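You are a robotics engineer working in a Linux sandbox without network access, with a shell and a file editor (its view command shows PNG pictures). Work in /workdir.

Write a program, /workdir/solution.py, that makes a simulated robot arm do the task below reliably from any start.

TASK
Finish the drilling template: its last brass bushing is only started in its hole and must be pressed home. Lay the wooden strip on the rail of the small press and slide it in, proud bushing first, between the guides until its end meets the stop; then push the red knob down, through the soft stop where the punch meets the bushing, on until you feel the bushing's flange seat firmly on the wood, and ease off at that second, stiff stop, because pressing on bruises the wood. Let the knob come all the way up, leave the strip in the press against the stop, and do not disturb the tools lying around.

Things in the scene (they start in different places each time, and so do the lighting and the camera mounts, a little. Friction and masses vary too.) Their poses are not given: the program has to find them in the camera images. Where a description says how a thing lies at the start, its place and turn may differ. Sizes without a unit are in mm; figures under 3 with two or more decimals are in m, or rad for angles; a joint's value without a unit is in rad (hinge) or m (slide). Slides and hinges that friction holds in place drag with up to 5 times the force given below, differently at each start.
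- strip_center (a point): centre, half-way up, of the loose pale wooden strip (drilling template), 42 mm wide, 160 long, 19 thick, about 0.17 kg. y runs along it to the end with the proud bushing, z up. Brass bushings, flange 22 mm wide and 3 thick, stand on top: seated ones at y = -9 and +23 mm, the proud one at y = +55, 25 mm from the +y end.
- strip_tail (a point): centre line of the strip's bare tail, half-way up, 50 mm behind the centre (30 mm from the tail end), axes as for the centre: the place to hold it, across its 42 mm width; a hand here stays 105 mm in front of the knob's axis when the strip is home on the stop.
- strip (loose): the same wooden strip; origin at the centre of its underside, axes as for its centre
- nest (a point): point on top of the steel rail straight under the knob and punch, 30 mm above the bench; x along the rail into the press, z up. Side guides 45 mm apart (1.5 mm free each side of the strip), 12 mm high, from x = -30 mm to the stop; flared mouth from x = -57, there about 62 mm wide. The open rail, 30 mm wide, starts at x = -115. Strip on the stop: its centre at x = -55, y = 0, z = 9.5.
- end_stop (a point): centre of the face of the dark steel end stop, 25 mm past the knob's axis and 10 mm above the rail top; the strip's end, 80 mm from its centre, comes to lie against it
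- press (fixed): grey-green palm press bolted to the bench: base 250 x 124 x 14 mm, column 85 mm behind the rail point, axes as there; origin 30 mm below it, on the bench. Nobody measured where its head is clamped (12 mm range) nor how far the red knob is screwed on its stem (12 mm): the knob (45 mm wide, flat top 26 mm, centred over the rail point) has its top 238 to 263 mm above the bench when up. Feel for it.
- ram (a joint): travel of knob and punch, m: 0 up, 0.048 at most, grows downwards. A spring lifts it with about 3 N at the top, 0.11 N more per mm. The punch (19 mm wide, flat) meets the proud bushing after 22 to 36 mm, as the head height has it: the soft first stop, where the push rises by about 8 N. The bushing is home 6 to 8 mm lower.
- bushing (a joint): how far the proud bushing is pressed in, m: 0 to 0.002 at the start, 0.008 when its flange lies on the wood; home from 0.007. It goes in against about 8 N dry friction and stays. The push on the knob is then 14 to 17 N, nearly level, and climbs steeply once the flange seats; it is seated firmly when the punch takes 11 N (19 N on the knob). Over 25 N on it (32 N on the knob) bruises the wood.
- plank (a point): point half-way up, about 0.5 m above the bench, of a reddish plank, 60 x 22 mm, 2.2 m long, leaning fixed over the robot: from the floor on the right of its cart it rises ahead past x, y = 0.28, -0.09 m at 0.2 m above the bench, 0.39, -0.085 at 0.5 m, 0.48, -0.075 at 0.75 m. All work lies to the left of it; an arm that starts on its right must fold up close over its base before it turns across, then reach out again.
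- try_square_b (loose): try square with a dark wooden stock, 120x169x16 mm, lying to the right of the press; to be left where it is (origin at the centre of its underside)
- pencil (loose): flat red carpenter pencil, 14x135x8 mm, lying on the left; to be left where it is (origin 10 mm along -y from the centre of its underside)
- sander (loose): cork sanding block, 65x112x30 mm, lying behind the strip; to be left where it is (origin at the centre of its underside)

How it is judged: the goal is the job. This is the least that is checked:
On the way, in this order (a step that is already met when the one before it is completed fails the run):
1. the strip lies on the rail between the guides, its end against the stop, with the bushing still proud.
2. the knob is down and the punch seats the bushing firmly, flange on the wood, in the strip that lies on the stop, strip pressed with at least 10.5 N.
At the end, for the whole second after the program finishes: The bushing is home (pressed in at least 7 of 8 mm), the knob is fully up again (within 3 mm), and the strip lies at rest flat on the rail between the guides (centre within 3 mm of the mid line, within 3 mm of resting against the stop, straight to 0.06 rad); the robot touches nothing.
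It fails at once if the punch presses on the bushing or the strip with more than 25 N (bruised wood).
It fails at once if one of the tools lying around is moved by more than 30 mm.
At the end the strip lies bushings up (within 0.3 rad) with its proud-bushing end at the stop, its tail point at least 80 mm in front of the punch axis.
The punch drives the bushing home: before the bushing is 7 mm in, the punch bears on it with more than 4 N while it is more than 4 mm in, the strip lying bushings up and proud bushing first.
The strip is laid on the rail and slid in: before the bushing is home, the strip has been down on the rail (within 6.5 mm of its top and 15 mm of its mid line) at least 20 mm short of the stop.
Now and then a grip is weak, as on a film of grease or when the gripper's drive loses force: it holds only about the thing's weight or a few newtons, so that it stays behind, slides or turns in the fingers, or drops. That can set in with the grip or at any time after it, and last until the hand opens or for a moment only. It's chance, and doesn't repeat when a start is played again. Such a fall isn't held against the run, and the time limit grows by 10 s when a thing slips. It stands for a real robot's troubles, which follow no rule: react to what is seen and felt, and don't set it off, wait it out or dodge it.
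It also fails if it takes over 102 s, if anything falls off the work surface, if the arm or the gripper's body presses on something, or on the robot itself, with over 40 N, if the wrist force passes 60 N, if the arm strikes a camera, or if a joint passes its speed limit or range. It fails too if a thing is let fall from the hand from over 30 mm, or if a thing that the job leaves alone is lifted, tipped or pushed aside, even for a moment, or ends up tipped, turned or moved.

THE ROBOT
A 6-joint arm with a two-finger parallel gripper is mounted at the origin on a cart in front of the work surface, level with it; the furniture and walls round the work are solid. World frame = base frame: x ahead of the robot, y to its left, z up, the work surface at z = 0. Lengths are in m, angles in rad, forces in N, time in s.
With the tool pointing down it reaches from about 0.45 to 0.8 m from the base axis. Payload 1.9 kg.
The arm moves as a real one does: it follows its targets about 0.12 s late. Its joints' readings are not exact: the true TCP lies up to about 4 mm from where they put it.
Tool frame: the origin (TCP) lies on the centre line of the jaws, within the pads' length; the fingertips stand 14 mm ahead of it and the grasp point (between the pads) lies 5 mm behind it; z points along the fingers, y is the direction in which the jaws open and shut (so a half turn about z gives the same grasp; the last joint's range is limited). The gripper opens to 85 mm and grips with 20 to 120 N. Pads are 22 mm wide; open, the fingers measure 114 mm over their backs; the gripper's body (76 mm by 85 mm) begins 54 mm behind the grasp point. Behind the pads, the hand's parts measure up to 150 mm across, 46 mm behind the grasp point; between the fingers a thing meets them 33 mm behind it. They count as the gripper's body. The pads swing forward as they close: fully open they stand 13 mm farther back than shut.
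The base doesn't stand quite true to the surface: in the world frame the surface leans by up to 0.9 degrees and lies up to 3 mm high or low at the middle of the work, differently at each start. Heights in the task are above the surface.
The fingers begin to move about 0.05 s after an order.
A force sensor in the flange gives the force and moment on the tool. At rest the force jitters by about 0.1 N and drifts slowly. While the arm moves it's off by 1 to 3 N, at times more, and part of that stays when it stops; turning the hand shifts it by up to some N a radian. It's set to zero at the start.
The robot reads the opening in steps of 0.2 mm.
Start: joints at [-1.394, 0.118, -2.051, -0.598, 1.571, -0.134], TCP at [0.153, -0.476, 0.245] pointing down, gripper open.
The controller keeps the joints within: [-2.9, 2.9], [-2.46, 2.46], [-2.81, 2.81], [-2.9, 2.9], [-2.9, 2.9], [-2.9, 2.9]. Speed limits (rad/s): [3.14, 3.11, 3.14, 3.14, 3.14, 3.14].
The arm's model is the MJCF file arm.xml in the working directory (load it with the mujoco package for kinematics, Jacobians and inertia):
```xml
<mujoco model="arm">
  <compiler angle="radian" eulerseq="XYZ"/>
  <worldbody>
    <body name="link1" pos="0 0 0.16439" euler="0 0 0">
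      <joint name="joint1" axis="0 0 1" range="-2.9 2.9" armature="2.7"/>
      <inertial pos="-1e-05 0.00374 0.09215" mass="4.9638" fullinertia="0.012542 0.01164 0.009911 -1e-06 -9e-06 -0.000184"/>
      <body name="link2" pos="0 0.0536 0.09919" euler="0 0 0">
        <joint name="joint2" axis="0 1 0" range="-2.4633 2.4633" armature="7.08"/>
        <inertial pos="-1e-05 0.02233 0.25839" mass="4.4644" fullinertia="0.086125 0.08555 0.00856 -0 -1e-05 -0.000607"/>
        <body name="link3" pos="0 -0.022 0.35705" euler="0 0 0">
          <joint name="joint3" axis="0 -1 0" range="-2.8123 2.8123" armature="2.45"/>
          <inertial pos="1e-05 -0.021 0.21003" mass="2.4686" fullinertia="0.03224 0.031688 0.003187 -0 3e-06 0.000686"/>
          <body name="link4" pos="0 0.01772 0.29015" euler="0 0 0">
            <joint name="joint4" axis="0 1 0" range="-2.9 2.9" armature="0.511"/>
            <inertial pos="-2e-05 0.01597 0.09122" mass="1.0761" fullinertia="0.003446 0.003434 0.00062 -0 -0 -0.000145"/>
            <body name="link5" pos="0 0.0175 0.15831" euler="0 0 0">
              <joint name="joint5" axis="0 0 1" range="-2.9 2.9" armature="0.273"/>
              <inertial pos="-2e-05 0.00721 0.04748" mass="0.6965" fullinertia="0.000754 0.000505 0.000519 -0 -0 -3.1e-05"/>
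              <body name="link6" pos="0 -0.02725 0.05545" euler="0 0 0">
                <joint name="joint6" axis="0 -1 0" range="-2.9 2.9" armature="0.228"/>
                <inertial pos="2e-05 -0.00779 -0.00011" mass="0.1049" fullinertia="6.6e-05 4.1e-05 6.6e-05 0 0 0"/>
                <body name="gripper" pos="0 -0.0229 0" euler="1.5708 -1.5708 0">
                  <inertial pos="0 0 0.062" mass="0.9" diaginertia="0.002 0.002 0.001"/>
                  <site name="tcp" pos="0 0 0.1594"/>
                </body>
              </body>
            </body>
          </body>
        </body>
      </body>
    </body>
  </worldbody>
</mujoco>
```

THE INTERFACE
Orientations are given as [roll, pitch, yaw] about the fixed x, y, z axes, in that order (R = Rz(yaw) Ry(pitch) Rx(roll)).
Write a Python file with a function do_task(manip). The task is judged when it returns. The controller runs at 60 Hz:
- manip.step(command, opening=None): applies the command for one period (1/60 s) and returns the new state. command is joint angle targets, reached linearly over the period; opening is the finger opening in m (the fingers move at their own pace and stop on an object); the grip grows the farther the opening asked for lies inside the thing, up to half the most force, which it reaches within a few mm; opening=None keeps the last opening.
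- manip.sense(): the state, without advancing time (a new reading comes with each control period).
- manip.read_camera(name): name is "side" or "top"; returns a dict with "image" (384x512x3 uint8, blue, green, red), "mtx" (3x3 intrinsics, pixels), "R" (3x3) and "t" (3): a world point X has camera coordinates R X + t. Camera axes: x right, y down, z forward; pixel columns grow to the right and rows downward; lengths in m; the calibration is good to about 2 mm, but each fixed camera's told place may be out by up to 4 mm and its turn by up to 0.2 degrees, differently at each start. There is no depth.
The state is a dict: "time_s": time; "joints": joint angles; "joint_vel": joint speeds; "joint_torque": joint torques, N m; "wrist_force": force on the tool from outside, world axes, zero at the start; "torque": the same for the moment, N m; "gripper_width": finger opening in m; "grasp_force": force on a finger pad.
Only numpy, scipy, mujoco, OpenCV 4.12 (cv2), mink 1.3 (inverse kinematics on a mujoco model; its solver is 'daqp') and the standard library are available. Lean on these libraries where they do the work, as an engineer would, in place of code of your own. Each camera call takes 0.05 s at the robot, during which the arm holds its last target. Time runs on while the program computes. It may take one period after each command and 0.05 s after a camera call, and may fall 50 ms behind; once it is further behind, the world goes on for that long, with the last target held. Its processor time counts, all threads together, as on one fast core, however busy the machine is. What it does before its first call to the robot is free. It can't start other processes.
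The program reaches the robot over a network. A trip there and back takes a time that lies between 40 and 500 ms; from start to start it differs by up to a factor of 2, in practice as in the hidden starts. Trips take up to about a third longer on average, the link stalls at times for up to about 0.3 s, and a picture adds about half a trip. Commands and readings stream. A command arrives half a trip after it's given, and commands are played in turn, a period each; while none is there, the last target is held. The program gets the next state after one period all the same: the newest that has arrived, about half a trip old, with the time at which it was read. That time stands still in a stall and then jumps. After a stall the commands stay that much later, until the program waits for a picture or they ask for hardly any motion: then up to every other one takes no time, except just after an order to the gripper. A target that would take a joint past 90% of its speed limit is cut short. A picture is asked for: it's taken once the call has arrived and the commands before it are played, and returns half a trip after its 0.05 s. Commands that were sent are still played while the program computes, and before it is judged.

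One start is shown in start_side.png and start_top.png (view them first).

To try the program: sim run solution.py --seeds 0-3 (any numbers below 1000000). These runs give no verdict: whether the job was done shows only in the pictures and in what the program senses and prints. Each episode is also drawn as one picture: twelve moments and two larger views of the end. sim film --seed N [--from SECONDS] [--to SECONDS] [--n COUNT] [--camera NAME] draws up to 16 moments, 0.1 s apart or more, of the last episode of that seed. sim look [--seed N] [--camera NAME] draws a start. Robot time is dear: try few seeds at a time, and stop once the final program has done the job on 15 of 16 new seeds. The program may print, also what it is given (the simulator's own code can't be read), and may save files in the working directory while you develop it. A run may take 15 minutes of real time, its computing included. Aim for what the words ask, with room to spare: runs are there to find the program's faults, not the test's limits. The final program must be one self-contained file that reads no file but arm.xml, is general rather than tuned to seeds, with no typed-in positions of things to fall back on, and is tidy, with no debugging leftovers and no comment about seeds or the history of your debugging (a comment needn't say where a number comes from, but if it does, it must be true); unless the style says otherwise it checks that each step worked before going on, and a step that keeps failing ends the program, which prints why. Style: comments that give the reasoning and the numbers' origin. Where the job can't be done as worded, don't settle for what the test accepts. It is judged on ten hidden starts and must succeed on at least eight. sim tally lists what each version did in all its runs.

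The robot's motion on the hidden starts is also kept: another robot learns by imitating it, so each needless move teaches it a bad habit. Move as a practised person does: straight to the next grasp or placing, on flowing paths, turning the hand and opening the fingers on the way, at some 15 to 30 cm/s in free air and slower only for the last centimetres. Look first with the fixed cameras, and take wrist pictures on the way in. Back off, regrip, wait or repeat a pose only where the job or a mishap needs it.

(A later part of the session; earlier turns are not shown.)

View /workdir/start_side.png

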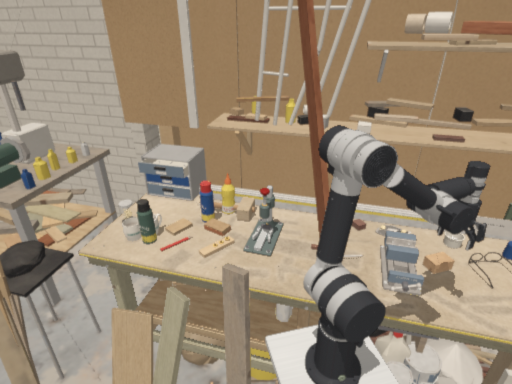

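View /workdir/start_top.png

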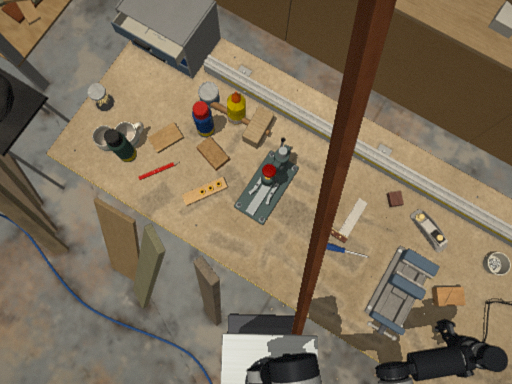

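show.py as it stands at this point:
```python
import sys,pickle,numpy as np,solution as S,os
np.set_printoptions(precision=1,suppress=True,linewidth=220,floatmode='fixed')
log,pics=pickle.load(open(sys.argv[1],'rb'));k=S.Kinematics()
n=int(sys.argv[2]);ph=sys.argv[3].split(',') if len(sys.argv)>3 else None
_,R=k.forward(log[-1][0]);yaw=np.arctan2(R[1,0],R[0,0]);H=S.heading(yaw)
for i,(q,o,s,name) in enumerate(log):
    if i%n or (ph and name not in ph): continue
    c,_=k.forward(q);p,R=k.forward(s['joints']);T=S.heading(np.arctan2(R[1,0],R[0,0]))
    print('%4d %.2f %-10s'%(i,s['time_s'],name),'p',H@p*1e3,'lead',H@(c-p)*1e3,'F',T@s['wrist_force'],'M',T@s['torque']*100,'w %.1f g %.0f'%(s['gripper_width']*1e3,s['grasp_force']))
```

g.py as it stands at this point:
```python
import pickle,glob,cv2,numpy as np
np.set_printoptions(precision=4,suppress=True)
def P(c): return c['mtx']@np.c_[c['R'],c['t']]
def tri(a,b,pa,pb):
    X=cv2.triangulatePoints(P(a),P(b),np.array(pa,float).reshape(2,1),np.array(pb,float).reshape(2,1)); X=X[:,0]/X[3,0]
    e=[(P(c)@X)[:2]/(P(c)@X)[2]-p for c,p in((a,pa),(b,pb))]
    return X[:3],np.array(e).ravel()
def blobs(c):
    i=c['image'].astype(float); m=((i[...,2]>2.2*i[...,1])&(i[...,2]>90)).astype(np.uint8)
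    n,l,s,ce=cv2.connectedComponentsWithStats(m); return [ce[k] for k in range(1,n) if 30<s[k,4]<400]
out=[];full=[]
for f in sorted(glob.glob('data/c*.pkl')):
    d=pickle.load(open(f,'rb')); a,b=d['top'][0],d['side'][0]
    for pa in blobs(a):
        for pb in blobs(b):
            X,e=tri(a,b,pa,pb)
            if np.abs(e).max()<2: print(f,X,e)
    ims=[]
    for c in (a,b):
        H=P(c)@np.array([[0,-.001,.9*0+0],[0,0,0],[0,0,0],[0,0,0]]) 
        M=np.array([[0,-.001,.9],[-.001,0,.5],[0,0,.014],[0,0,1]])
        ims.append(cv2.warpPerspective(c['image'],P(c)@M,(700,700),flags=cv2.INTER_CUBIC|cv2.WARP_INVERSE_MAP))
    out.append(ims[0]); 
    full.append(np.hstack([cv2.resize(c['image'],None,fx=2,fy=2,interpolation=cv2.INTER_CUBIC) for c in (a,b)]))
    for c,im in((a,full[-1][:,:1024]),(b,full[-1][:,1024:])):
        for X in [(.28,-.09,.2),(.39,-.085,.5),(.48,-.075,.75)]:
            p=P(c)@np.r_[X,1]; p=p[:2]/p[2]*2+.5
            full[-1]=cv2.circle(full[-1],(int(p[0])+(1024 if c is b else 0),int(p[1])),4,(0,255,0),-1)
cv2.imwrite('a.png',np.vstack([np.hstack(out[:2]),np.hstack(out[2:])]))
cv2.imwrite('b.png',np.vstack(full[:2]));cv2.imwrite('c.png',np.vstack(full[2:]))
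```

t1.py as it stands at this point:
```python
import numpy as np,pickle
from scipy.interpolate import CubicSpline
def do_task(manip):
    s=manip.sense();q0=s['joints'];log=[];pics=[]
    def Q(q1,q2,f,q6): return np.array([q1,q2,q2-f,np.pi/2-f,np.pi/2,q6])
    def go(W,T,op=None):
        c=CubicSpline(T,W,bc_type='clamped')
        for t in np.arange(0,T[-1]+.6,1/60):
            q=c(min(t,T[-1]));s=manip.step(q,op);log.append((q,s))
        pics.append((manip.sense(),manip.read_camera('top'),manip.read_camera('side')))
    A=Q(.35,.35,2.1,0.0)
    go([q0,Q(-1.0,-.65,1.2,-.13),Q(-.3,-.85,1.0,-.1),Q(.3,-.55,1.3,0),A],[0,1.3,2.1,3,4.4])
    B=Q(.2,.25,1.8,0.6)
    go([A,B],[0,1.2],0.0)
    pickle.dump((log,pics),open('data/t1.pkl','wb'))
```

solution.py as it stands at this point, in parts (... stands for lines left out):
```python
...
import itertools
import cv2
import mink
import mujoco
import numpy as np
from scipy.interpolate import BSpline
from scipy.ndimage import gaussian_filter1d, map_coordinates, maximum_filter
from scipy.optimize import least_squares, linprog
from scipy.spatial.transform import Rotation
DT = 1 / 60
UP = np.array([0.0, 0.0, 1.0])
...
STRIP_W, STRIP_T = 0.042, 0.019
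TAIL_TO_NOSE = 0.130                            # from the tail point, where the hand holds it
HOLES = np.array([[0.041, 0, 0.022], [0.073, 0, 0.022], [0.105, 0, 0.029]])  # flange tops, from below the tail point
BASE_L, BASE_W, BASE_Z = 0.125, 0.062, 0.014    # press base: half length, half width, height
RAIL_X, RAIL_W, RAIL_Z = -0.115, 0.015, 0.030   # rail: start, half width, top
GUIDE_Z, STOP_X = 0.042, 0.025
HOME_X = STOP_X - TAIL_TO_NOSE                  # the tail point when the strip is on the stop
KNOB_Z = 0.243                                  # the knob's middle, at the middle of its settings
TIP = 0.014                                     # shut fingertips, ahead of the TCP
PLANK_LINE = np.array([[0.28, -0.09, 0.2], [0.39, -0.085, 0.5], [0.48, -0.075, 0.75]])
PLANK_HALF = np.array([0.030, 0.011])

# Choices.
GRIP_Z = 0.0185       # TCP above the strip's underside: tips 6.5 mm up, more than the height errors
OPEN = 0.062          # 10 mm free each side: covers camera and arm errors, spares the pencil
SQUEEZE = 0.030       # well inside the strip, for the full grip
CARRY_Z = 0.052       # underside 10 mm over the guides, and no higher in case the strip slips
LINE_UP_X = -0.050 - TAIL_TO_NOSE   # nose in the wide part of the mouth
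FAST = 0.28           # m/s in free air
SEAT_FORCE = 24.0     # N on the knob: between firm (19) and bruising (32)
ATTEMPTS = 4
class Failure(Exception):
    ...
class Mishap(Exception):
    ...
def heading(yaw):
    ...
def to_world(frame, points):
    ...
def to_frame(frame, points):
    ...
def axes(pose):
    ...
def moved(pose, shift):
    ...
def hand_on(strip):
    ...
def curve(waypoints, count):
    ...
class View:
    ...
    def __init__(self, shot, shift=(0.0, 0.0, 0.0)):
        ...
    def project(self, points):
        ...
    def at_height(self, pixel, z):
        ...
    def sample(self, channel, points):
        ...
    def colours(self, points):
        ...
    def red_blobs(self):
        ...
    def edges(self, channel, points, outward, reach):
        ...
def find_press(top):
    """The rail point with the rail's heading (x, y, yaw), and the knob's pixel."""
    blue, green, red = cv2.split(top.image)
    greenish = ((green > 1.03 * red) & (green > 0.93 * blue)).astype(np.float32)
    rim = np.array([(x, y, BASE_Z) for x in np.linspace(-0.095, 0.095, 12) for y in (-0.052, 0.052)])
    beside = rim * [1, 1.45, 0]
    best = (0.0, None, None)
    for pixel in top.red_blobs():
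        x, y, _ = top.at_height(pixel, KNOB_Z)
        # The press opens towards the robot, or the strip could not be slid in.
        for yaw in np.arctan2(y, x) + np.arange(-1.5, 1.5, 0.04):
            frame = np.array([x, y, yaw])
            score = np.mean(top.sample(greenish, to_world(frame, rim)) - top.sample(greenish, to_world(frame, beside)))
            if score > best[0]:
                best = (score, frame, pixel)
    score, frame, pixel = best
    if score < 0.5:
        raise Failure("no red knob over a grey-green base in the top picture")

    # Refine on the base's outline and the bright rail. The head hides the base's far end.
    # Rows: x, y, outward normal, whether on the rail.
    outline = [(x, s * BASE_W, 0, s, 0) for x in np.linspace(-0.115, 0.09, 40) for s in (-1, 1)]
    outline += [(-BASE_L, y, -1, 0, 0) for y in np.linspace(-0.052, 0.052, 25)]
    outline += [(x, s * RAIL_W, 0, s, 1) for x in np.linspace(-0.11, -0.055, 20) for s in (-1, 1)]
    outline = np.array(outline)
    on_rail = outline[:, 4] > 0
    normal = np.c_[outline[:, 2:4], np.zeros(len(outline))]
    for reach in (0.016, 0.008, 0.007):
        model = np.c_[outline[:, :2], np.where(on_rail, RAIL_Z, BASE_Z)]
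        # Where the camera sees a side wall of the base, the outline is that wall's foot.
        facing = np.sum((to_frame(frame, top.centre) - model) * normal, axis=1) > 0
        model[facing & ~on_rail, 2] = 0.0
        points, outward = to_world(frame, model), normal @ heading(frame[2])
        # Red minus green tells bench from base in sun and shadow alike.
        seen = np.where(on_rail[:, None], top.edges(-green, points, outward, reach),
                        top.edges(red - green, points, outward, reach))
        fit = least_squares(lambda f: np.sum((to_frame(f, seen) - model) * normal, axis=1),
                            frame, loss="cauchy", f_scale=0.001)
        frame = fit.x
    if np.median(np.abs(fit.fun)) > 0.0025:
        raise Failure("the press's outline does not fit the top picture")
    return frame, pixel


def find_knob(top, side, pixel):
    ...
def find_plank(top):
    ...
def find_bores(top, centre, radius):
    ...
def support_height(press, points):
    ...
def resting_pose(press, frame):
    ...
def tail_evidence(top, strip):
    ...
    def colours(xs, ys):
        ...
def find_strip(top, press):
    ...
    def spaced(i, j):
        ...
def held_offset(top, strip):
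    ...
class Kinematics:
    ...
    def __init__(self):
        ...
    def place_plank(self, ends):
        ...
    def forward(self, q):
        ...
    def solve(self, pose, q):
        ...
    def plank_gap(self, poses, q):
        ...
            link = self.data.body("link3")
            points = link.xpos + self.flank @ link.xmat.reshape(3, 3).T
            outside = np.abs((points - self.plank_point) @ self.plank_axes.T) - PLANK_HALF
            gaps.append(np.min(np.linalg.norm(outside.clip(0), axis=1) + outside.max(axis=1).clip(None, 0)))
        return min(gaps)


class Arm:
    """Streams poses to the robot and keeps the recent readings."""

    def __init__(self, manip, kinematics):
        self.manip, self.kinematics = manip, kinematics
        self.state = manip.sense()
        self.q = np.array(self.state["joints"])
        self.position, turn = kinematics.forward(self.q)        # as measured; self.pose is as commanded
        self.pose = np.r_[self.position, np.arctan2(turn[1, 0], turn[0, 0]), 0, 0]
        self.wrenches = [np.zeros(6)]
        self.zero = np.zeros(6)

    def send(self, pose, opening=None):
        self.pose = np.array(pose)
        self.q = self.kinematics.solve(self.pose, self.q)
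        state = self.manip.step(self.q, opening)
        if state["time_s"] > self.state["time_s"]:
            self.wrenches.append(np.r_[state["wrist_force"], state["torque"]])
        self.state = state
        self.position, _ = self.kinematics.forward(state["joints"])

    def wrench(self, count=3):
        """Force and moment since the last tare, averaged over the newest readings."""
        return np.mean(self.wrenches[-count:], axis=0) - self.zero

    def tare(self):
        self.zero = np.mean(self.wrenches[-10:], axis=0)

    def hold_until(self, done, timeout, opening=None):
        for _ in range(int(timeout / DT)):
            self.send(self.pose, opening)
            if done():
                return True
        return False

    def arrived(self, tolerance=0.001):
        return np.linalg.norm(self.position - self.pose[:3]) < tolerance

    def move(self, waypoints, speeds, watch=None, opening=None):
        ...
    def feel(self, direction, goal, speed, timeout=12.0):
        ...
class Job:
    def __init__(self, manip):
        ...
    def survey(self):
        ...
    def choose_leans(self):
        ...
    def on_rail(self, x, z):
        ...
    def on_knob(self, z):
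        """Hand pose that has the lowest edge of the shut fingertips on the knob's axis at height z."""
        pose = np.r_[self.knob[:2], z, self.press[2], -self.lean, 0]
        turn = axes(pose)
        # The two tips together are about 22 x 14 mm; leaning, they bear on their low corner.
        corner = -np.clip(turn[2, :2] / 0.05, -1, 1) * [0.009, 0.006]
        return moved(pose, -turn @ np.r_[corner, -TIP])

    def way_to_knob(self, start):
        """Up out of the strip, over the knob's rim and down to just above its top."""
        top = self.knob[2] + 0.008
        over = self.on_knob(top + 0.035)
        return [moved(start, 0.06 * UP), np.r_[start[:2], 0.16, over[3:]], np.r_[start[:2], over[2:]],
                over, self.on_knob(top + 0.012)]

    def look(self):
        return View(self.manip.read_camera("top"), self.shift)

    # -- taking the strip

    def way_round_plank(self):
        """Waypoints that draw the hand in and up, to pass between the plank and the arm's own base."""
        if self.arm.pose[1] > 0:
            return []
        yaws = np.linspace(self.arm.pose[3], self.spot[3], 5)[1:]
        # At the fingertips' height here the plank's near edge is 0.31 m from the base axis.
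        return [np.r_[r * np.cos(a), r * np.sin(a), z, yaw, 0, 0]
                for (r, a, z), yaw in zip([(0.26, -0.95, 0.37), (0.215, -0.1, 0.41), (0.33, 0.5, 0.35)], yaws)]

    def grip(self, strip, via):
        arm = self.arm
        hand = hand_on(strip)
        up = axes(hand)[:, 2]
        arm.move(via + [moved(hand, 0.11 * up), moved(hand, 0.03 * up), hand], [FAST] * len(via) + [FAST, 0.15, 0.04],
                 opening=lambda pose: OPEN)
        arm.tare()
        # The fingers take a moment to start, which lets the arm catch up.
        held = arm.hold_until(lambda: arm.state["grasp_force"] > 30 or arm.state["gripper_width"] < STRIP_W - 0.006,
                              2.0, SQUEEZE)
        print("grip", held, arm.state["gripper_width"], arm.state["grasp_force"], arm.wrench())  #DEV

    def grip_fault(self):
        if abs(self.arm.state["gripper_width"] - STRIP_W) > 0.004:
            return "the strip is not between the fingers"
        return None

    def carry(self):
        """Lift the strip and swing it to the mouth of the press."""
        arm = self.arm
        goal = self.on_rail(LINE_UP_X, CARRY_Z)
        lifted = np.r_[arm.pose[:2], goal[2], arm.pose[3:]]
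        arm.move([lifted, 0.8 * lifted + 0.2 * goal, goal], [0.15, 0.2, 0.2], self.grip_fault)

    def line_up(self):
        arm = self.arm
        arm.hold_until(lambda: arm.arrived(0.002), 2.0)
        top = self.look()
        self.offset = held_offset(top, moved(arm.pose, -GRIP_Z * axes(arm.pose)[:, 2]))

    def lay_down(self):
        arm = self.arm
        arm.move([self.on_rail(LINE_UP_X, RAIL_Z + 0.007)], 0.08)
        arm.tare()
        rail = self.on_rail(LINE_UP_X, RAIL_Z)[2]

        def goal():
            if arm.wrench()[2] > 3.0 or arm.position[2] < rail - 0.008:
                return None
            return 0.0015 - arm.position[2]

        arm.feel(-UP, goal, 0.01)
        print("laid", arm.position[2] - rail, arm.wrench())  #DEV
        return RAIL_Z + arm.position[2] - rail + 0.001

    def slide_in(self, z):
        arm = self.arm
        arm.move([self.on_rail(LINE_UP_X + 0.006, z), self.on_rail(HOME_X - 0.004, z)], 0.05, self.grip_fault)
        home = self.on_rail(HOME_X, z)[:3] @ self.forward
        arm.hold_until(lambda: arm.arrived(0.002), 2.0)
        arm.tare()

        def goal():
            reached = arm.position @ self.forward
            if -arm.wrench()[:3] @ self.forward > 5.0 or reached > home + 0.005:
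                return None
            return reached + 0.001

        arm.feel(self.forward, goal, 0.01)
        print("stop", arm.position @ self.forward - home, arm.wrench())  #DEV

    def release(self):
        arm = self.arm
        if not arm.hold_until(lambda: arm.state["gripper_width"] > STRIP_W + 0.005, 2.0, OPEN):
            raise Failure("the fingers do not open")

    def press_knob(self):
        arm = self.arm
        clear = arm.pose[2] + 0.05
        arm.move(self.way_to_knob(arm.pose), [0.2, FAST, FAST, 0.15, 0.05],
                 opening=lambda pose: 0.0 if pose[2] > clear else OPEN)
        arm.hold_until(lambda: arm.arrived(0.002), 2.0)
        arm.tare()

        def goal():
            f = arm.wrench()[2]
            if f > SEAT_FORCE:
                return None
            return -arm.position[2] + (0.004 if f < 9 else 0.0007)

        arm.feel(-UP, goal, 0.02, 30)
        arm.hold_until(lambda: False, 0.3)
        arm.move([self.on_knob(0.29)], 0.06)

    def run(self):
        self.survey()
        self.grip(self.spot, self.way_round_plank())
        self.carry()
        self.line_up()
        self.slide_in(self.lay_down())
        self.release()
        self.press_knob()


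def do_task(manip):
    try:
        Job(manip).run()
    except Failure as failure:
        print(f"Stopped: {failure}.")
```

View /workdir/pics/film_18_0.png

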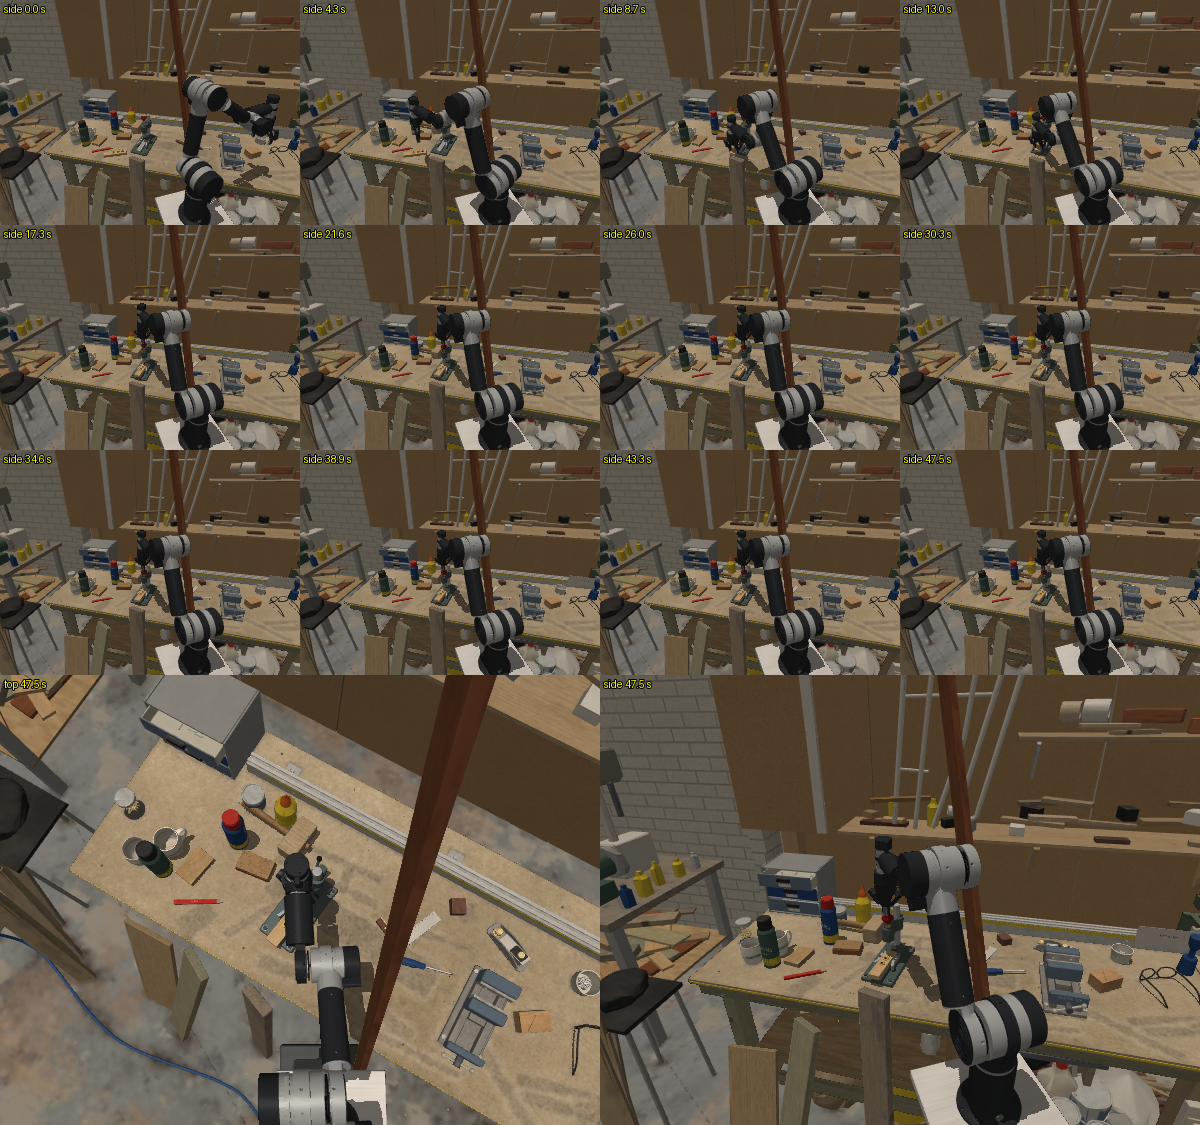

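```bash
cd /workdir; python3 show.py logs/1397.pkl 1 | sed -n '322,334p;1078,1104p'; cat > avg.py <<'E'
from solution import *
import pickle,glob
acc=[];acs=[]
for f in sorted(glob.glob('data/c*.pkl')):
    d=pickle.load(open(f,'rb'));top=View(d['top'][0]);fr,px=find_press(top);H=heading(fr[2])
    r=[]
    for z in (.014,.030):
        M=np.zeros((4,3));M[:3,0]=-H[1]*.0004;M[:3,1]=-H[0]*.0004;M[:3,2]=to_world(fr,[.15,.08,z]);M[3,2]=1
        r.append(cv2.warpPerspective(top.image,top.matrix@M,(400,750),flags=cv2.INTER_CUBIC|cv2.WARP_INVERSE_MAP))
    acc.append(np.hstack(r))
a=np.mean(acc,0);im=a.clip(0,255).astype(np.uint8)
for x in(-.125,-.115,0,.125): im[int(round((.15-x)/.0004)),::6]=(0,0,255)
for y in(-.062,.062,0): im[::6,int(round((.08-y)/.0004))]=(0,0,255)
for y in(-.015,.015): im[::6,400+int(round((.08-y)/.0004))]=(0,0,255)
np.set_printoptions(precision=0,suppress=True,linewidth=200)
for i in range(660,715,3): print('%.1f'%(150-i*.4),a[i,110:150].mean(0),a[i,590:610].mean(0),a[i-(0),70:80].mean(0))
for i in range(45,105,3): print('%.1f'%(150-i*.4),a[i,58:68].mean(0),a[i,335:345].mean(0))
log,pics=pickle.load(open('data/t1.pkl','rb'));k=Kinematics();s,_,b=pics[1];p,R=k.forward(s['joints']);v=View(b)
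S=12;c=v.project(p).astype(int);cr=cv2.resize(b['image'][c[1]-40:c[1]+22,c[0]-20:c[0]+20],None,fx=S,fy=S,interpolation=cv2.INTER_CUBIC)
for t in(0,.014,.027): cv2.circle(cr,tuple(((v.project(p+R[:,2]*t)-c+[20.5,40.5])*S).astype(int)),3,(0,0,255),-1)
log,pics=pickle.load(open('logs/1397.pkl','rb'));t=pics[2][2];v=View(t);c=v.project([.54,.16,.05]).astype(int)
c2=cv2.resize(t['image'][c[1]-35:c[1]+27,c[0]-30:c[0]+30],None,fx=S,fy=S,interpolation=cv2.INTER_CUBIC)
cv2.imwrite('a.png',np.hstack([im[:744],cr,c2]))
E
python3 avg.py
```

View /workdir/a.png

```text
 321 5.74 grip       p [245.2 656.2  18.8] lead [ 0.1  0.3 -0.3] F [0.6 2.0 0.2] M [ 7.1 -1.6  0.1] w 60.6 g 0
 322 5.76 grip       p [245.2 656.3  18.8] lead [ 0.1  0.3 -0.3] F [ 0.7  1.9 -0.1] M [ 6.8 -1.5  0.3] w 58.4 g 0
 323 5.77 grip       p [245.2 656.3  18.8] lead [ 0.1  0.3 -0.3] F [ 0.6  1.9 -0.2] M [ 6.7 -1.3 -0.6] w 57.2 g 0
 324 5.79 grip       p [245.2 656.4  18.8] lead [ 0.1  0.2 -0.3] F [0.9 1.9 0.4] M [ 6.9 -1.7  0.5] w 53.7 g 0
 325 5.81 grip       p [245.3 656.5  18.9] lead [ 0.0  0.1 -0.4] F [0.2 1.8 0.0] M [ 5.9 -0.5  0.3] w 51.4 g 0
 326 5.82 grip       p [245.3 656.5  18.9] lead [ 0.0  0.1 -0.4] F [0.3 2.0 0.4] M [14.5 -0.0 -0.1] w 50.2 g 0
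 327 5.83 grip       p [245.5 656.7  19.3] lead [-0.2 -0.2 -0.8] F [1.4 5.1 4.9] M [ 72.8 -10.0  -0.6] w 47.6 g 2
 328 5.86 grip       p [245.7 657.2  19.8] lead [-0.4 -0.7 -1.3] F [2.4 2.4 9.0] M [ 21.8 -31.4  -1.2] w 43.9 g 5
 329 5.87 grip       p [245.7 657.4  20.0] lead [-0.4 -0.8 -1.5] F [1.9 1.5 7.9] M [ -5.1 -21.9  -0.4] w 42.7 g 4
 330 5.89 grip       p [245.9 657.8  20.4] lead [-0.6 -1.3 -1.9] F [-0.3  2.9  4.0] M [11.7  5.2  0.2] w 40.8 g 61
 331 5.90 carry      p [245.9 657.9  20.4] lead [-0.6 -1.3 -1.9] F [ 3.5 -2.5 18.0] M [-97.7 -51.4   3.7] w 40.8 g 65
 332 5.92 carry      p [245.9 657.9  20.4] lead [-0.6 -1.3 -1.9] F [1.5 1.0 2.5] M [-25.1 -24.6   2.8] w 40.8 g 61
 333 5.93 carry      p [245.9 657.9  20.4] lead [-0.6 -1.3 -1.9] F [1.3 0.6 3.5] M [-27.5 -21.1   2.2] w 40.8 g 62
1077 18.51 press_knob p [451.1 457.0 235.6] lead [-0.0 -0.2 -3.1] F [-2.6  3.1  7.3] M [95.6 17.1  0.7] w 0.0 g 3
1078 18.53 press_knob p [451.1 457.0 235.4] lead [-0.0 -0.2 -3.0] F [-2.5  3.1  7.5] M [96.4 17.6  0.5] w 0.0 g 3
1079 18.54 press_knob p [451.1 457.0 235.3] lead [-0.0 -0.2 -3.1] F [-2.5  3.1  7.5] M [96.5 18.9  0.9] w 0.0 g 3
1080 18.56 press_knob p [451.1 457.0 235.1] lead [-0.0 -0.2 -3.1] F [-2.8  2.9  7.5] M [96.2 19.1  0.2] w 0.0 g 3
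1081 18.57 press_knob p [451.1 457.0 235.0] lead [-0.0 -0.2 -3.1] F [-2.6  3.1  7.6] M [96.9 18.9  0.8] w 0.0 g 3
1082 18.60 press_knob p [451.1 457.0 234.7] lead [-0.0 -0.2 -3.0] F [-2.9  3.0  7.5] M [96.9 20.1  0.2] w 0.0 g 3
1083 18.61 press_knob p [451.1 457.0 234.6] lead [-0.0 -0.2 -3.1] F [-2.7  2.9  7.3] M [96.2 19.1  0.6] w 0.0 g 3
1084 18.63 press_knob p [451.1 457.1 234.5] lead [-0.1 -0.3 -3.1] F [-3.6  2.5 10.2] M [83.6 42.3  1.2] w 0.0 g 5
1085 18.64 press_knob p [451.2 457.1 234.5] lead [-0.1 -0.3 -3.2] F [-4.9  1.5 11.6] M [72.2 58.4  0.3] w 0.0 g 6
1086 18.66 press_knob p [451.2 457.2 234.5] lead [-0.2 -0.4 -3.4] F [-5.8  0.9 11.8] M [50.7 86.5  0.9] w 0.0 g 6
1087 18.68 press_knob p [451.3 457.2 234.5] lead [-0.2 -0.4 -3.5] F [-6.7  0.3 13.5] M [ 38.3 103.7   1.5] w 0.0 g 7
1088 18.69 press_knob p [451.3 457.2 234.5] lead [-0.2 -0.4 -3.5] F [-7.5 -0.5 14.3] M [ 27.1 115.2   1.0] w 0.0 g 7
1089 18.71 press_knob p [451.3 457.2 234.5] lead [-0.3 -0.5 -3.2] F [-8.0 -0.7 15.6] M [ 18.2 128.3   1.4] w 0.0 g 8
1090 18.73 press_knob p [451.3 457.3 234.5] lead [-0.3 -0.5 -2.9] F [-8.8 -1.3 15.9] M [  8.1 140.1   1.8] w 0.0 g 8
1091 18.75 press_knob p [451.4 457.3 234.5] lead [-0.3 -0.5 -2.5] F [-9.4 -2.0 17.2] M [ -5.4 156.9   0.9] w 0.0 g 8
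1092 18.76 press_knob p [451.4 457.3 234.5] lead [-0.3 -0.5 -2.2] F [-9.9 -2.2 17.8] M [ -9.5 162.5   1.3] w 0.0 g 9
1093 18.77 press_knob p [451.4 457.3 234.5] lead [-0.3 -0.5 -1.9] F [-10.4  -2.8  18.5] M [-19.2 175.2   1.4] w 0.0 g 9
1094 18.80 press_knob p [451.4 457.3 234.4] lead [-0.4 -0.6 -1.7] F [-11.1  -3.3  18.6] M [-30.4 190.8   2.2] w 0.0 g 9
1095 18.81 press_knob p [451.4 457.3 234.4] lead [-0.4 -0.6 -1.5] F [-11.1  -3.2  19.0] M [-32.1 191.8   1.9] w 0.0 g 9
1096 18.83 press_knob p [451.4 457.3 234.3] lead [-0.4 -0.6 -1.3] F [-11.5  -3.3  19.1] M [-33.8 192.5   2.1] w 0.0 g 9
1097 18.85 press_knob p [451.4 457.3 234.2] lead [-0.4 -0.6 -1.1] F [-11.1  -3.4  19.0] M [-32.1 192.0   1.9] w 0.0 g 9
1098 18.86 press_knob p [451.4 457.3 234.1] lead [-0.4 -0.6 -0.9] F [-11.3  -3.1  19.0] M [-31.6 192.3   1.0] w 0.0 g 9
1099 18.88 press_knob p [451.4 457.3 234.0] lead [-0.4 -0.6 -0.8] F [-11.1  -3.3  18.9] M [-30.4 189.6   1.7] w 0.0 g 9
1100 18.90 press_knob p [451.4 457.3 233.8] lead [-0.4 -0.6 -0.6] F [-10.6  -3.0  18.6] M [-25.5 183.9   1.3] w 0.0 g 9
1101 18.91 press_knob p [451.4 457.3 233.8] lead [-0.4 -0.5 -0.6] F [-10.3  -2.8  18.7] M [-23.3 181.1   1.0] w 0.0 g 9
1102 18.93 press_knob p [451.4 457.3 233.7] lead [-0.3 -0.5 -0.6] F [-10.3  -2.8  18.4] M [-18.3 175.5   1.9] w 0.0 g 9
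1103 18.95 press_knob p [451.4 457.3 233.7] lead [-0.3 -0.5 -0.6] F [-10.2  -2.7  17.7] M [-19.2 174.7   1.6] w 0.0 g 9
-114.0 [121. 129. 115.] [208. 209. 209.] [103. 102. 103.]
-115.2 [122. 129. 116.] [201. 201. 201.] [117. 117. 118.]
-116.4 [123. 130. 117.] [183. 183. 183.] [132. 132. 133.]
-117.6 [124. 132. 118.] [159. 159. 158.] [142. 143. 142.]
-118.8 [124. 131. 117.] [135. 136. 134.] [144. 146. 141.]
-120.0 [121. 128. 113.] [117. 120. 115.] [137. 140. 132.]
-121.2 [114. 119. 103.] [107. 112. 102.] [124. 127. 116.]
-122.4 [102. 107.  92.] [101. 106.  93.] [107. 111.  98.]
-123.6 [89. 94. 83.] [ 95. 100.  85.] [91. 96. 85.]
-124.8 [80. 89. 84.] [88. 93. 79.] [81. 89. 84.]
-126.0 [ 80.  95. 100.] [81. 89. 81.] [ 80.  96. 100.]
-127.2 [ 89. 113. 127.] [80. 93. 93.] [ 90. 113. 126.]
-128.4 [102. 134. 155.] [ 85. 106. 116.] [104. 134. 154.]
-129.6 [114. 151. 176.] [ 96. 125. 144.] [116. 152. 176.]
-130.8 [122. 161. 188.] [108. 142. 167.] [124. 163. 188.]
-132.0 [126. 166. 193.] [118. 155. 182.] [128. 167. 192.]
-133.2 [127. 168. 194.] [123. 162. 189.] [129. 169. 193.]
-134.4 [127. 167. 193.] [126. 165. 192.] [129. 168. 193.]
-135.6 [126. 165. 191.] [126. 165. 192.] [129. 167. 191.]
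132.0 [129. 164. 187.] [127. 160. 181.]
130.8 [127. 162. 186.] [127. 160. 182.]
129.6 [126. 161. 184.] [128. 162. 184.]
128.4 [126. 160. 183.] [129. 163. 185.]
127.2 [124. 157. 179.] [128. 163. 185.]
126.0 [119. 152. 173.] [125. 159. 181.]
124.8 [114. 144. 162.] [120. 152. 172.]
123.6 [107. 134. 148.] [113. 141. 157.]
122.4 [103. 124. 132.] [107. 130. 139.]
121.2 [100. 116. 118.] [103. 120. 122.]
120.0 [100. 111. 108.] [103. 115. 110.]
118.8 [103. 111. 103.] [107. 114. 104.]
117.6 [108. 112. 103.] [113. 117. 105.]
116.4 [112. 114. 105.] [119. 122. 110.]
115.2 [113. 115. 107.] [124. 127. 115.]
114.0 [114. 115. 108.] [126. 129. 120.]
112.8 [113. 114. 108.] [127. 129. 123.]
111.6 [113. 114. 109.] [126. 128. 123.]
110.4 [116. 117. 112.] [124. 126. 122.]
109.2 [119. 120. 117.] [122. 123. 120.]
```

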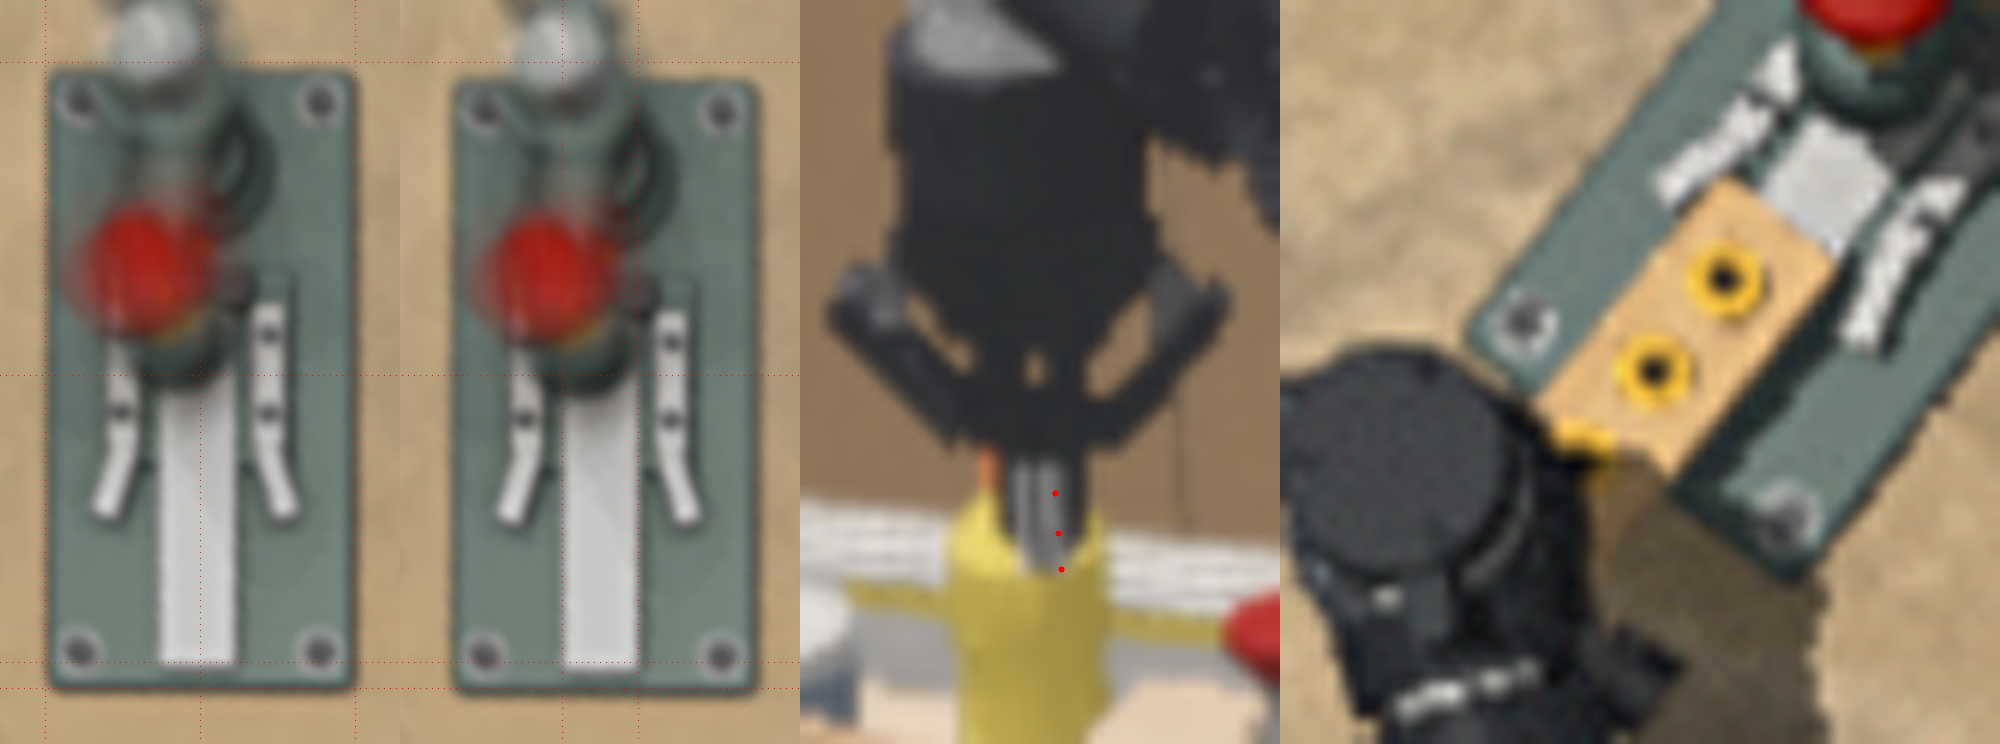

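```bash
cd /workdir; python3 - <<'E'
s=open('solution.py').read()
a=s.index("    # Refine on the base's outline");b=s.index("        # Red minus green")
s=s[:a]+'''    # Refine on the outlines of the base and the bright rail. The column hides the middle of the far end.
    # Rows: x, y, z, outward normal.
    outline = np.array(
        [(x, s * BASE_W, BASE_Z, 0, s) for x in np.linspace(-0.115, 0.09, 40) for s in (-1, 1)]
        + [(-BASE_L, y, BASE_Z, -1, 0) for y in np.linspace(-0.052, 0.052, 20)]
        + [(BASE_L, s * y, BASE_Z, 1, 0) for y in np.linspace(0.036, 0.054, 6) for s in (-1, 1)]
        + [(x, s * RAIL_W, RAIL_Z, 0, s) for x in np.linspace(-0.11, -0.055, 20) for s in (-1, 1)]
        + [(RAIL_X, y, RAIL_Z, -1, 0) for y in np.linspace(-0.01, 0.01, 8)])
    model, normal = outline[:, :3], np.c_[outline[:, 3:], np.zeros(len(outline))]
    on_rail = model[:, 2] == RAIL_Z
    for reach in (0.016, 0.008, 0.007):
        points, outward = to_world(frame, model), normal @ heading(frame[2])
'''+s[b:]
s=s.replace('''        raise Failure("the press's outline''','''        raise Failure("the press's outline''')
a=s.index("class Arm:");b=s.index("    def hold_until")
s=s[:a]+'''class Arm:
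    """Streams poses to the robot and keeps its readings."""

    def __init__(self, manip, kinematics):
        self.manip, self.kinematics = manip, kinematics
        self.state = None
        self.trace = []                 # a row per fresh reading: TCP position, force, moment
        self.read(manip.sense())
        self.q = np.array(self.state["joints"])
        self.pose = np.r_[self.position, self.yaw, 0, 0]        # as commanded
        self.zero = np.zeros(6)

    def read(self, state):
        fresh = self.state is None or state["time_s"] > self.state["time_s"]
        self.state = state
        self.position, turn = self.kinematics.forward(state["joints"])
        self.yaw = np.arctan2(turn[1, 0], turn[0, 0])
        if fresh:
            self.trace.append(np.r_[self.position, state["wrist_force"], state["torque"]])

    def send(self, pose, opening=None):
        self.pose = np.array(pose)
        self.q = self.kinematics.solve(self.pose, self.q)
        self.read(self.manip.step(self.q, opening))

    def wrench(self, count=3):
        """Force and moment since the last tare, averaged over the newest readings."""
        return np.mean(self.trace[-count:], axis=0)[3:] - self.zero

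    def tare(self):
        self.zero = np.mean(self.trace[-10:], axis=0)[3:]

'''+s[b:]
a=s.index("    def way_to_knob");b=s.index("def do_task")
s=s[:a]+'''    def way_to_knob(self, start):
        """Up out of the strip, over the knob's rim, and down through most of its free travel."""
        over = self.on_knob(KNOB_TOP + 0.030)
        return [moved(start, 0.06 * UP), np.r_[start[:2], 0.16, over[3:]], np.r_[start[:2], over[2:]],
                over, self.on_knob(KNOB_TOP - 0.005), self.on_knob(PUNCH_FREE)]

    def look(self):
        top = View(self.manip.read_camera("top"), self.shift)
        self.arm.read(self.manip.sense())
        return top

    # -- taking the strip

    def way_round_plank(self):
        """Waypoints that draw the hand in and up, to pass between the plank and the arm's own base."""
        if self.arm.pose[1] > 0:
            return []
        yaws = np.linspace(self.arm.pose[3], self.spot[3], 5)[1:]
        # At the fingertips' height here the plank's near edge is 0.33 m from the base axis.
        return [np.r_[r * np.cos(a), r * np.sin(a), z, yaw, 0, 0]
                for (r, a, z), yaw in zip([(0.26, -0.95, 0.36), (0.225, -0.1, 0.40), (0.34, 0.5, 0.34)], yaws)]

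    def grip(self, hand, via):
        arm = self.arm
        up = axes(hand)[:, 2]
        arm.move(via + [moved(hand, 0.11 * up), moved(hand, 0.03 * up), hand], [FAST] * len(via) + [FAST, 0.15, 0.04],
                 opening=lambda pose: OPEN)
        # The arm lags its commands by about as much as the fingers do, plus these few periods.
        arm.hold_until(lambda: False, 0.08)
        shut = []

        def closed():
            if arm.state["gripper_width"] > OPEN - 0.003:
                arm.tare()
            elif arm.state["gripper_width"] < STRIP_W + 0.003:
                shut.append(arm.state["time_s"])
            return bool(shut) and (arm.state["grasp_force"] > 40 or shut[-1] > shut[0] + 0.3)

        arm.hold_until(closed, 2.5, SQUEEZE)
        print("grip", arm.state["gripper_width"], arm.state["grasp_force"], arm.wrench())  #DEV
        if self.grip_fault():
            raise Mishap(self.grip_fault())

    def holding(self):
        return abs(self.arm.state["gripper_width"] - STRIP_W) < 0.005

    def grip_fault(self):
        if not self.holding():
            return "the strip is not square between the fingers"
        if self.arm.state["grasp_force"] < 15:
            return "the grip has lost its force"
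        return None

    def carry(self):
        """Lift the strip and swing it to the mouth of the press."""
        arm = self.arm
        goal = self.on_rail(LINE_UP_X, CARRY_Z)
        lifted = np.r_[arm.pose[:2], max(goal[2], arm.pose[2] + 0.02), arm.pose[3:]]
        arm.move([lifted, 0.8 * lifted + 0.2 * goal, goal], [0.15, 0.2, 0.2], self.grip_fault)

    def line_up(self):
        """See the held strip and the press in one picture, so that the camera's own error drops out."""
        arm = self.arm
        arm.hold_until(lambda: False, 0.2)      # the arm's lag; the picture waits for the commands itself
        top = self.look()
        hand = np.r_[arm.position, arm.yaw, arm.pose[4:]]
        self.offset = held_offset(top, moved(hand, -GRIP_Z * axes(hand)[:, 2]))

    def lay_down(self):
        """Lower the strip until the rail takes its weight; returns the height to slide at."""
        arm = self.arm
        arm.tare()
        arm.move([self.on_rail(LINE_UP_X, RAIL_Z + 0.005)], 0.1, self.grip_fault)
        rail = self.on_rail(LINE_UP_X, RAIL_Z)[2]
        left = heading(self.press[2])[1]

        def touching():
            # The rail pushes 65 to 130 mm ahead of the hand, so the moment tells sooner than the force.
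            return arm.wrench()[2] > 2.5 or arm.wrench()[3:] @ left < -0.08

        def goal():
            above = arm.position[2] - rail
            if (touching() and above < 0.006) or above < -0.006:
                return None
            return 0.003 - arm.position[2]

        arm.feel(-UP, goal, 0.015)
        print("laid", arm.position[2] - rail, arm.wrench())  #DEV
        return RAIL_Z + arm.position[2] - rail

    def slide_in(self, z):
        arm = self.arm
        arm.move([self.on_rail(LINE_UP_X + 0.004, z), self.on_rail(HOME_X - 0.002, z)], 0.06, self.grip_fault)
        home = self.on_rail(HOME_X, z)[:3] @ self.forward

        def goal():
            reached = arm.position @ self.forward
            if (-arm.wrench()[:3] @ self.forward > 5.0 and reached > home - 0.004) or reached > home + 0.005:
                return None
            return reached + 0.002

        arm.feel(self.forward, lambda: (lambda g: g and max(g, arm.pose[:3] @ self.forward))(goal()), 0.01)
        print("stop", arm.position @ self.forward - home, arm.wrench())  #DEV

    def release(self):
        arm = self.arm
        if not arm.hold_until(lambda: arm.state["gripper_width"] > STRIP_W + 0.005, 2.0, OPEN):
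            raise Failure("the fingers do not open")

    def press_knob(self):
        arm = self.arm
        clear = arm.pose[2] + 0.05
        arm.move(self.way_to_knob(arm.pose), [0.2, FAST, FAST, 0.15, 0.06, 0.04],
                 opening=lambda pose: 0.0 if pose[2] > clear else OPEN)
        air = self.on_knob(KNOB_TOP + 0.008)[2]
        arm.zero = np.mean([row[3:] for row in arm.trace if row[2] > air][-15:], axis=0)
        soft = []

        def goal():
            f = arm.wrench()[2]
            if f > SEAT_FORCE:
                return None
            if not soft and f > 9.5:
                soft.append(-arm.position[2])
            if not soft:
                return max(-arm.position[2] + 0.006, -arm.pose[2])
            return max(soft[0] + 0.006, -arm.pose[2] + 0.00015)

        arm.feel(-UP, goal, 0.02, 30)
        arm.hold_until(lambda: False, 0.8)
        arm.move([self.on_knob(0.29)], 0.08)

    def run(self):
        self.survey()
        self.grip(hand_on(self.spot), self.way_round_plank())
        self.carry()
        self.line_up()
        self.slide_in(self.lay_down())
        self.release()
        self.press_knob()


'''+s[b:]
s=s.replace("TIP = 0.014 ","KNOB_TOP = 0.263                                # its top at the highest\nPUNCH_FREE = 0.232                              # with the top above 0.228 the punch is clear of the bushing\nTIP = 0.014 ")
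open('solution.py','w').write(s)
E
cat solution.py harness.py > dev.py; sim run dev.py --seeds 1-3
```

```text
seed 1: ran (23.58 s, 0.06 s of it while the program computed)
  peaks (forces smoothed over 0.04 s; joint_speed as a share of its limit): {'wrist_N': 35.03, 'joint_speed': 0.42}
  printed:
    slide gap 0.025679137004574238
    press [ 0.663   0.0546 -0.2727] knob [0.6656 0.0553 0.25  ] shift [-0.0007 -0.0023  0.    ] strip [ 0.6047  0.2537 -0.     -1.0413  0.      0.    ] roll 0.0 lean 0.15
    grip 0.040572 56.70424997806549 [-0.4606 -0.0001  3.1597  0.0092  0.1327 -0.0464]
    held [[2.6, 5.1, 0.0], [1.8, 4.3, -0.0]]
    laid 0.0014694846574569431 [-0.4527  0.2105  2.6949  0.0143 -0.091  -0.0054]
    stop -0.0004664293690271881 [-6.2034  1.2394 10.3531  0.39    1.0161 -0.0067]
    log logs/1509.pkl
seed 2: ran (24.34 s, 0.07 s of it while the program computed)
  peaks (forces smoothed over 0.04 s; joint_speed as a share of its limit): {'wrist_N': 31.87, 'joint_speed': 0.44}
  printed:
    slide gap 0.01742769858542111
    press [ 0.594   0.0041 -0.6148] knob [0.5938 0.0029 0.2348] shift [0.0005 0.0013 0.    ] strip [ 0.6109  0.3295 -0.     -1.4958  0.      0.    ] roll 0.0 lean 0.35
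    grip 0.040768 61.42392039299011 [ 0.4403  0.221   1.7011  0.0193 -0.0996  0.0197]
    held [[5.2, -1.0, 0.0], [5.7, 0.5, -0.0]]
    laid -0.0012324214409355494 [-0.0111 -0.3962  1.0894 -0.0405 -0.0779 -0.0139]
    stop -0.0016691117325761673 [-3.0655  4.3921  1.0666  0.8     0.3403  0.3332]
    log logs/1511.pkl
seed 3: ran (24.83 s, 0.06 s of it while the program computed)
  peaks (forces smoothed over 0.04 s; joint_speed as a share of its limit): {'wrist_N': 37.02, 'joint_speed': 0.42}
  printed:
    slide gap 0.014364355106002782
    press [ 0.5628  0.0079 -0.4157] knob [0.5586 0.0083 0.2405] shift [ 0.0001  0.0004 -0.    ] strip [ 0.5838  0.3335 -0.     -0.9047  0.      0.    ] roll 0.0 lean 0.3
    grip 0.040572 55.223729610443115 [-1.1131  0.2269  8.3764  0.0196  0.1438  0.0076]
    held [[-0.5, -0.2, -0.0], [0.0, 0.4, 0.0]]
    laid -0.0028457199425105106 [ 0.0811  0.1086  1.0105 -0.0113 -0.0874 -0.0017]
    stop -0.00203334956214124 [-5.3628  1.4764  9.2174  0.073   0.743  -0.0692]
    log logs/1510.pkl
seed 1 drawn, picture: /workdir/pics/film_21_1.png
seed 2 drawn, picture: /workdir/pics/film_21_2.png
seed 3 drawn, picture: /workdir/pics/film_21_3.png
3 run
```

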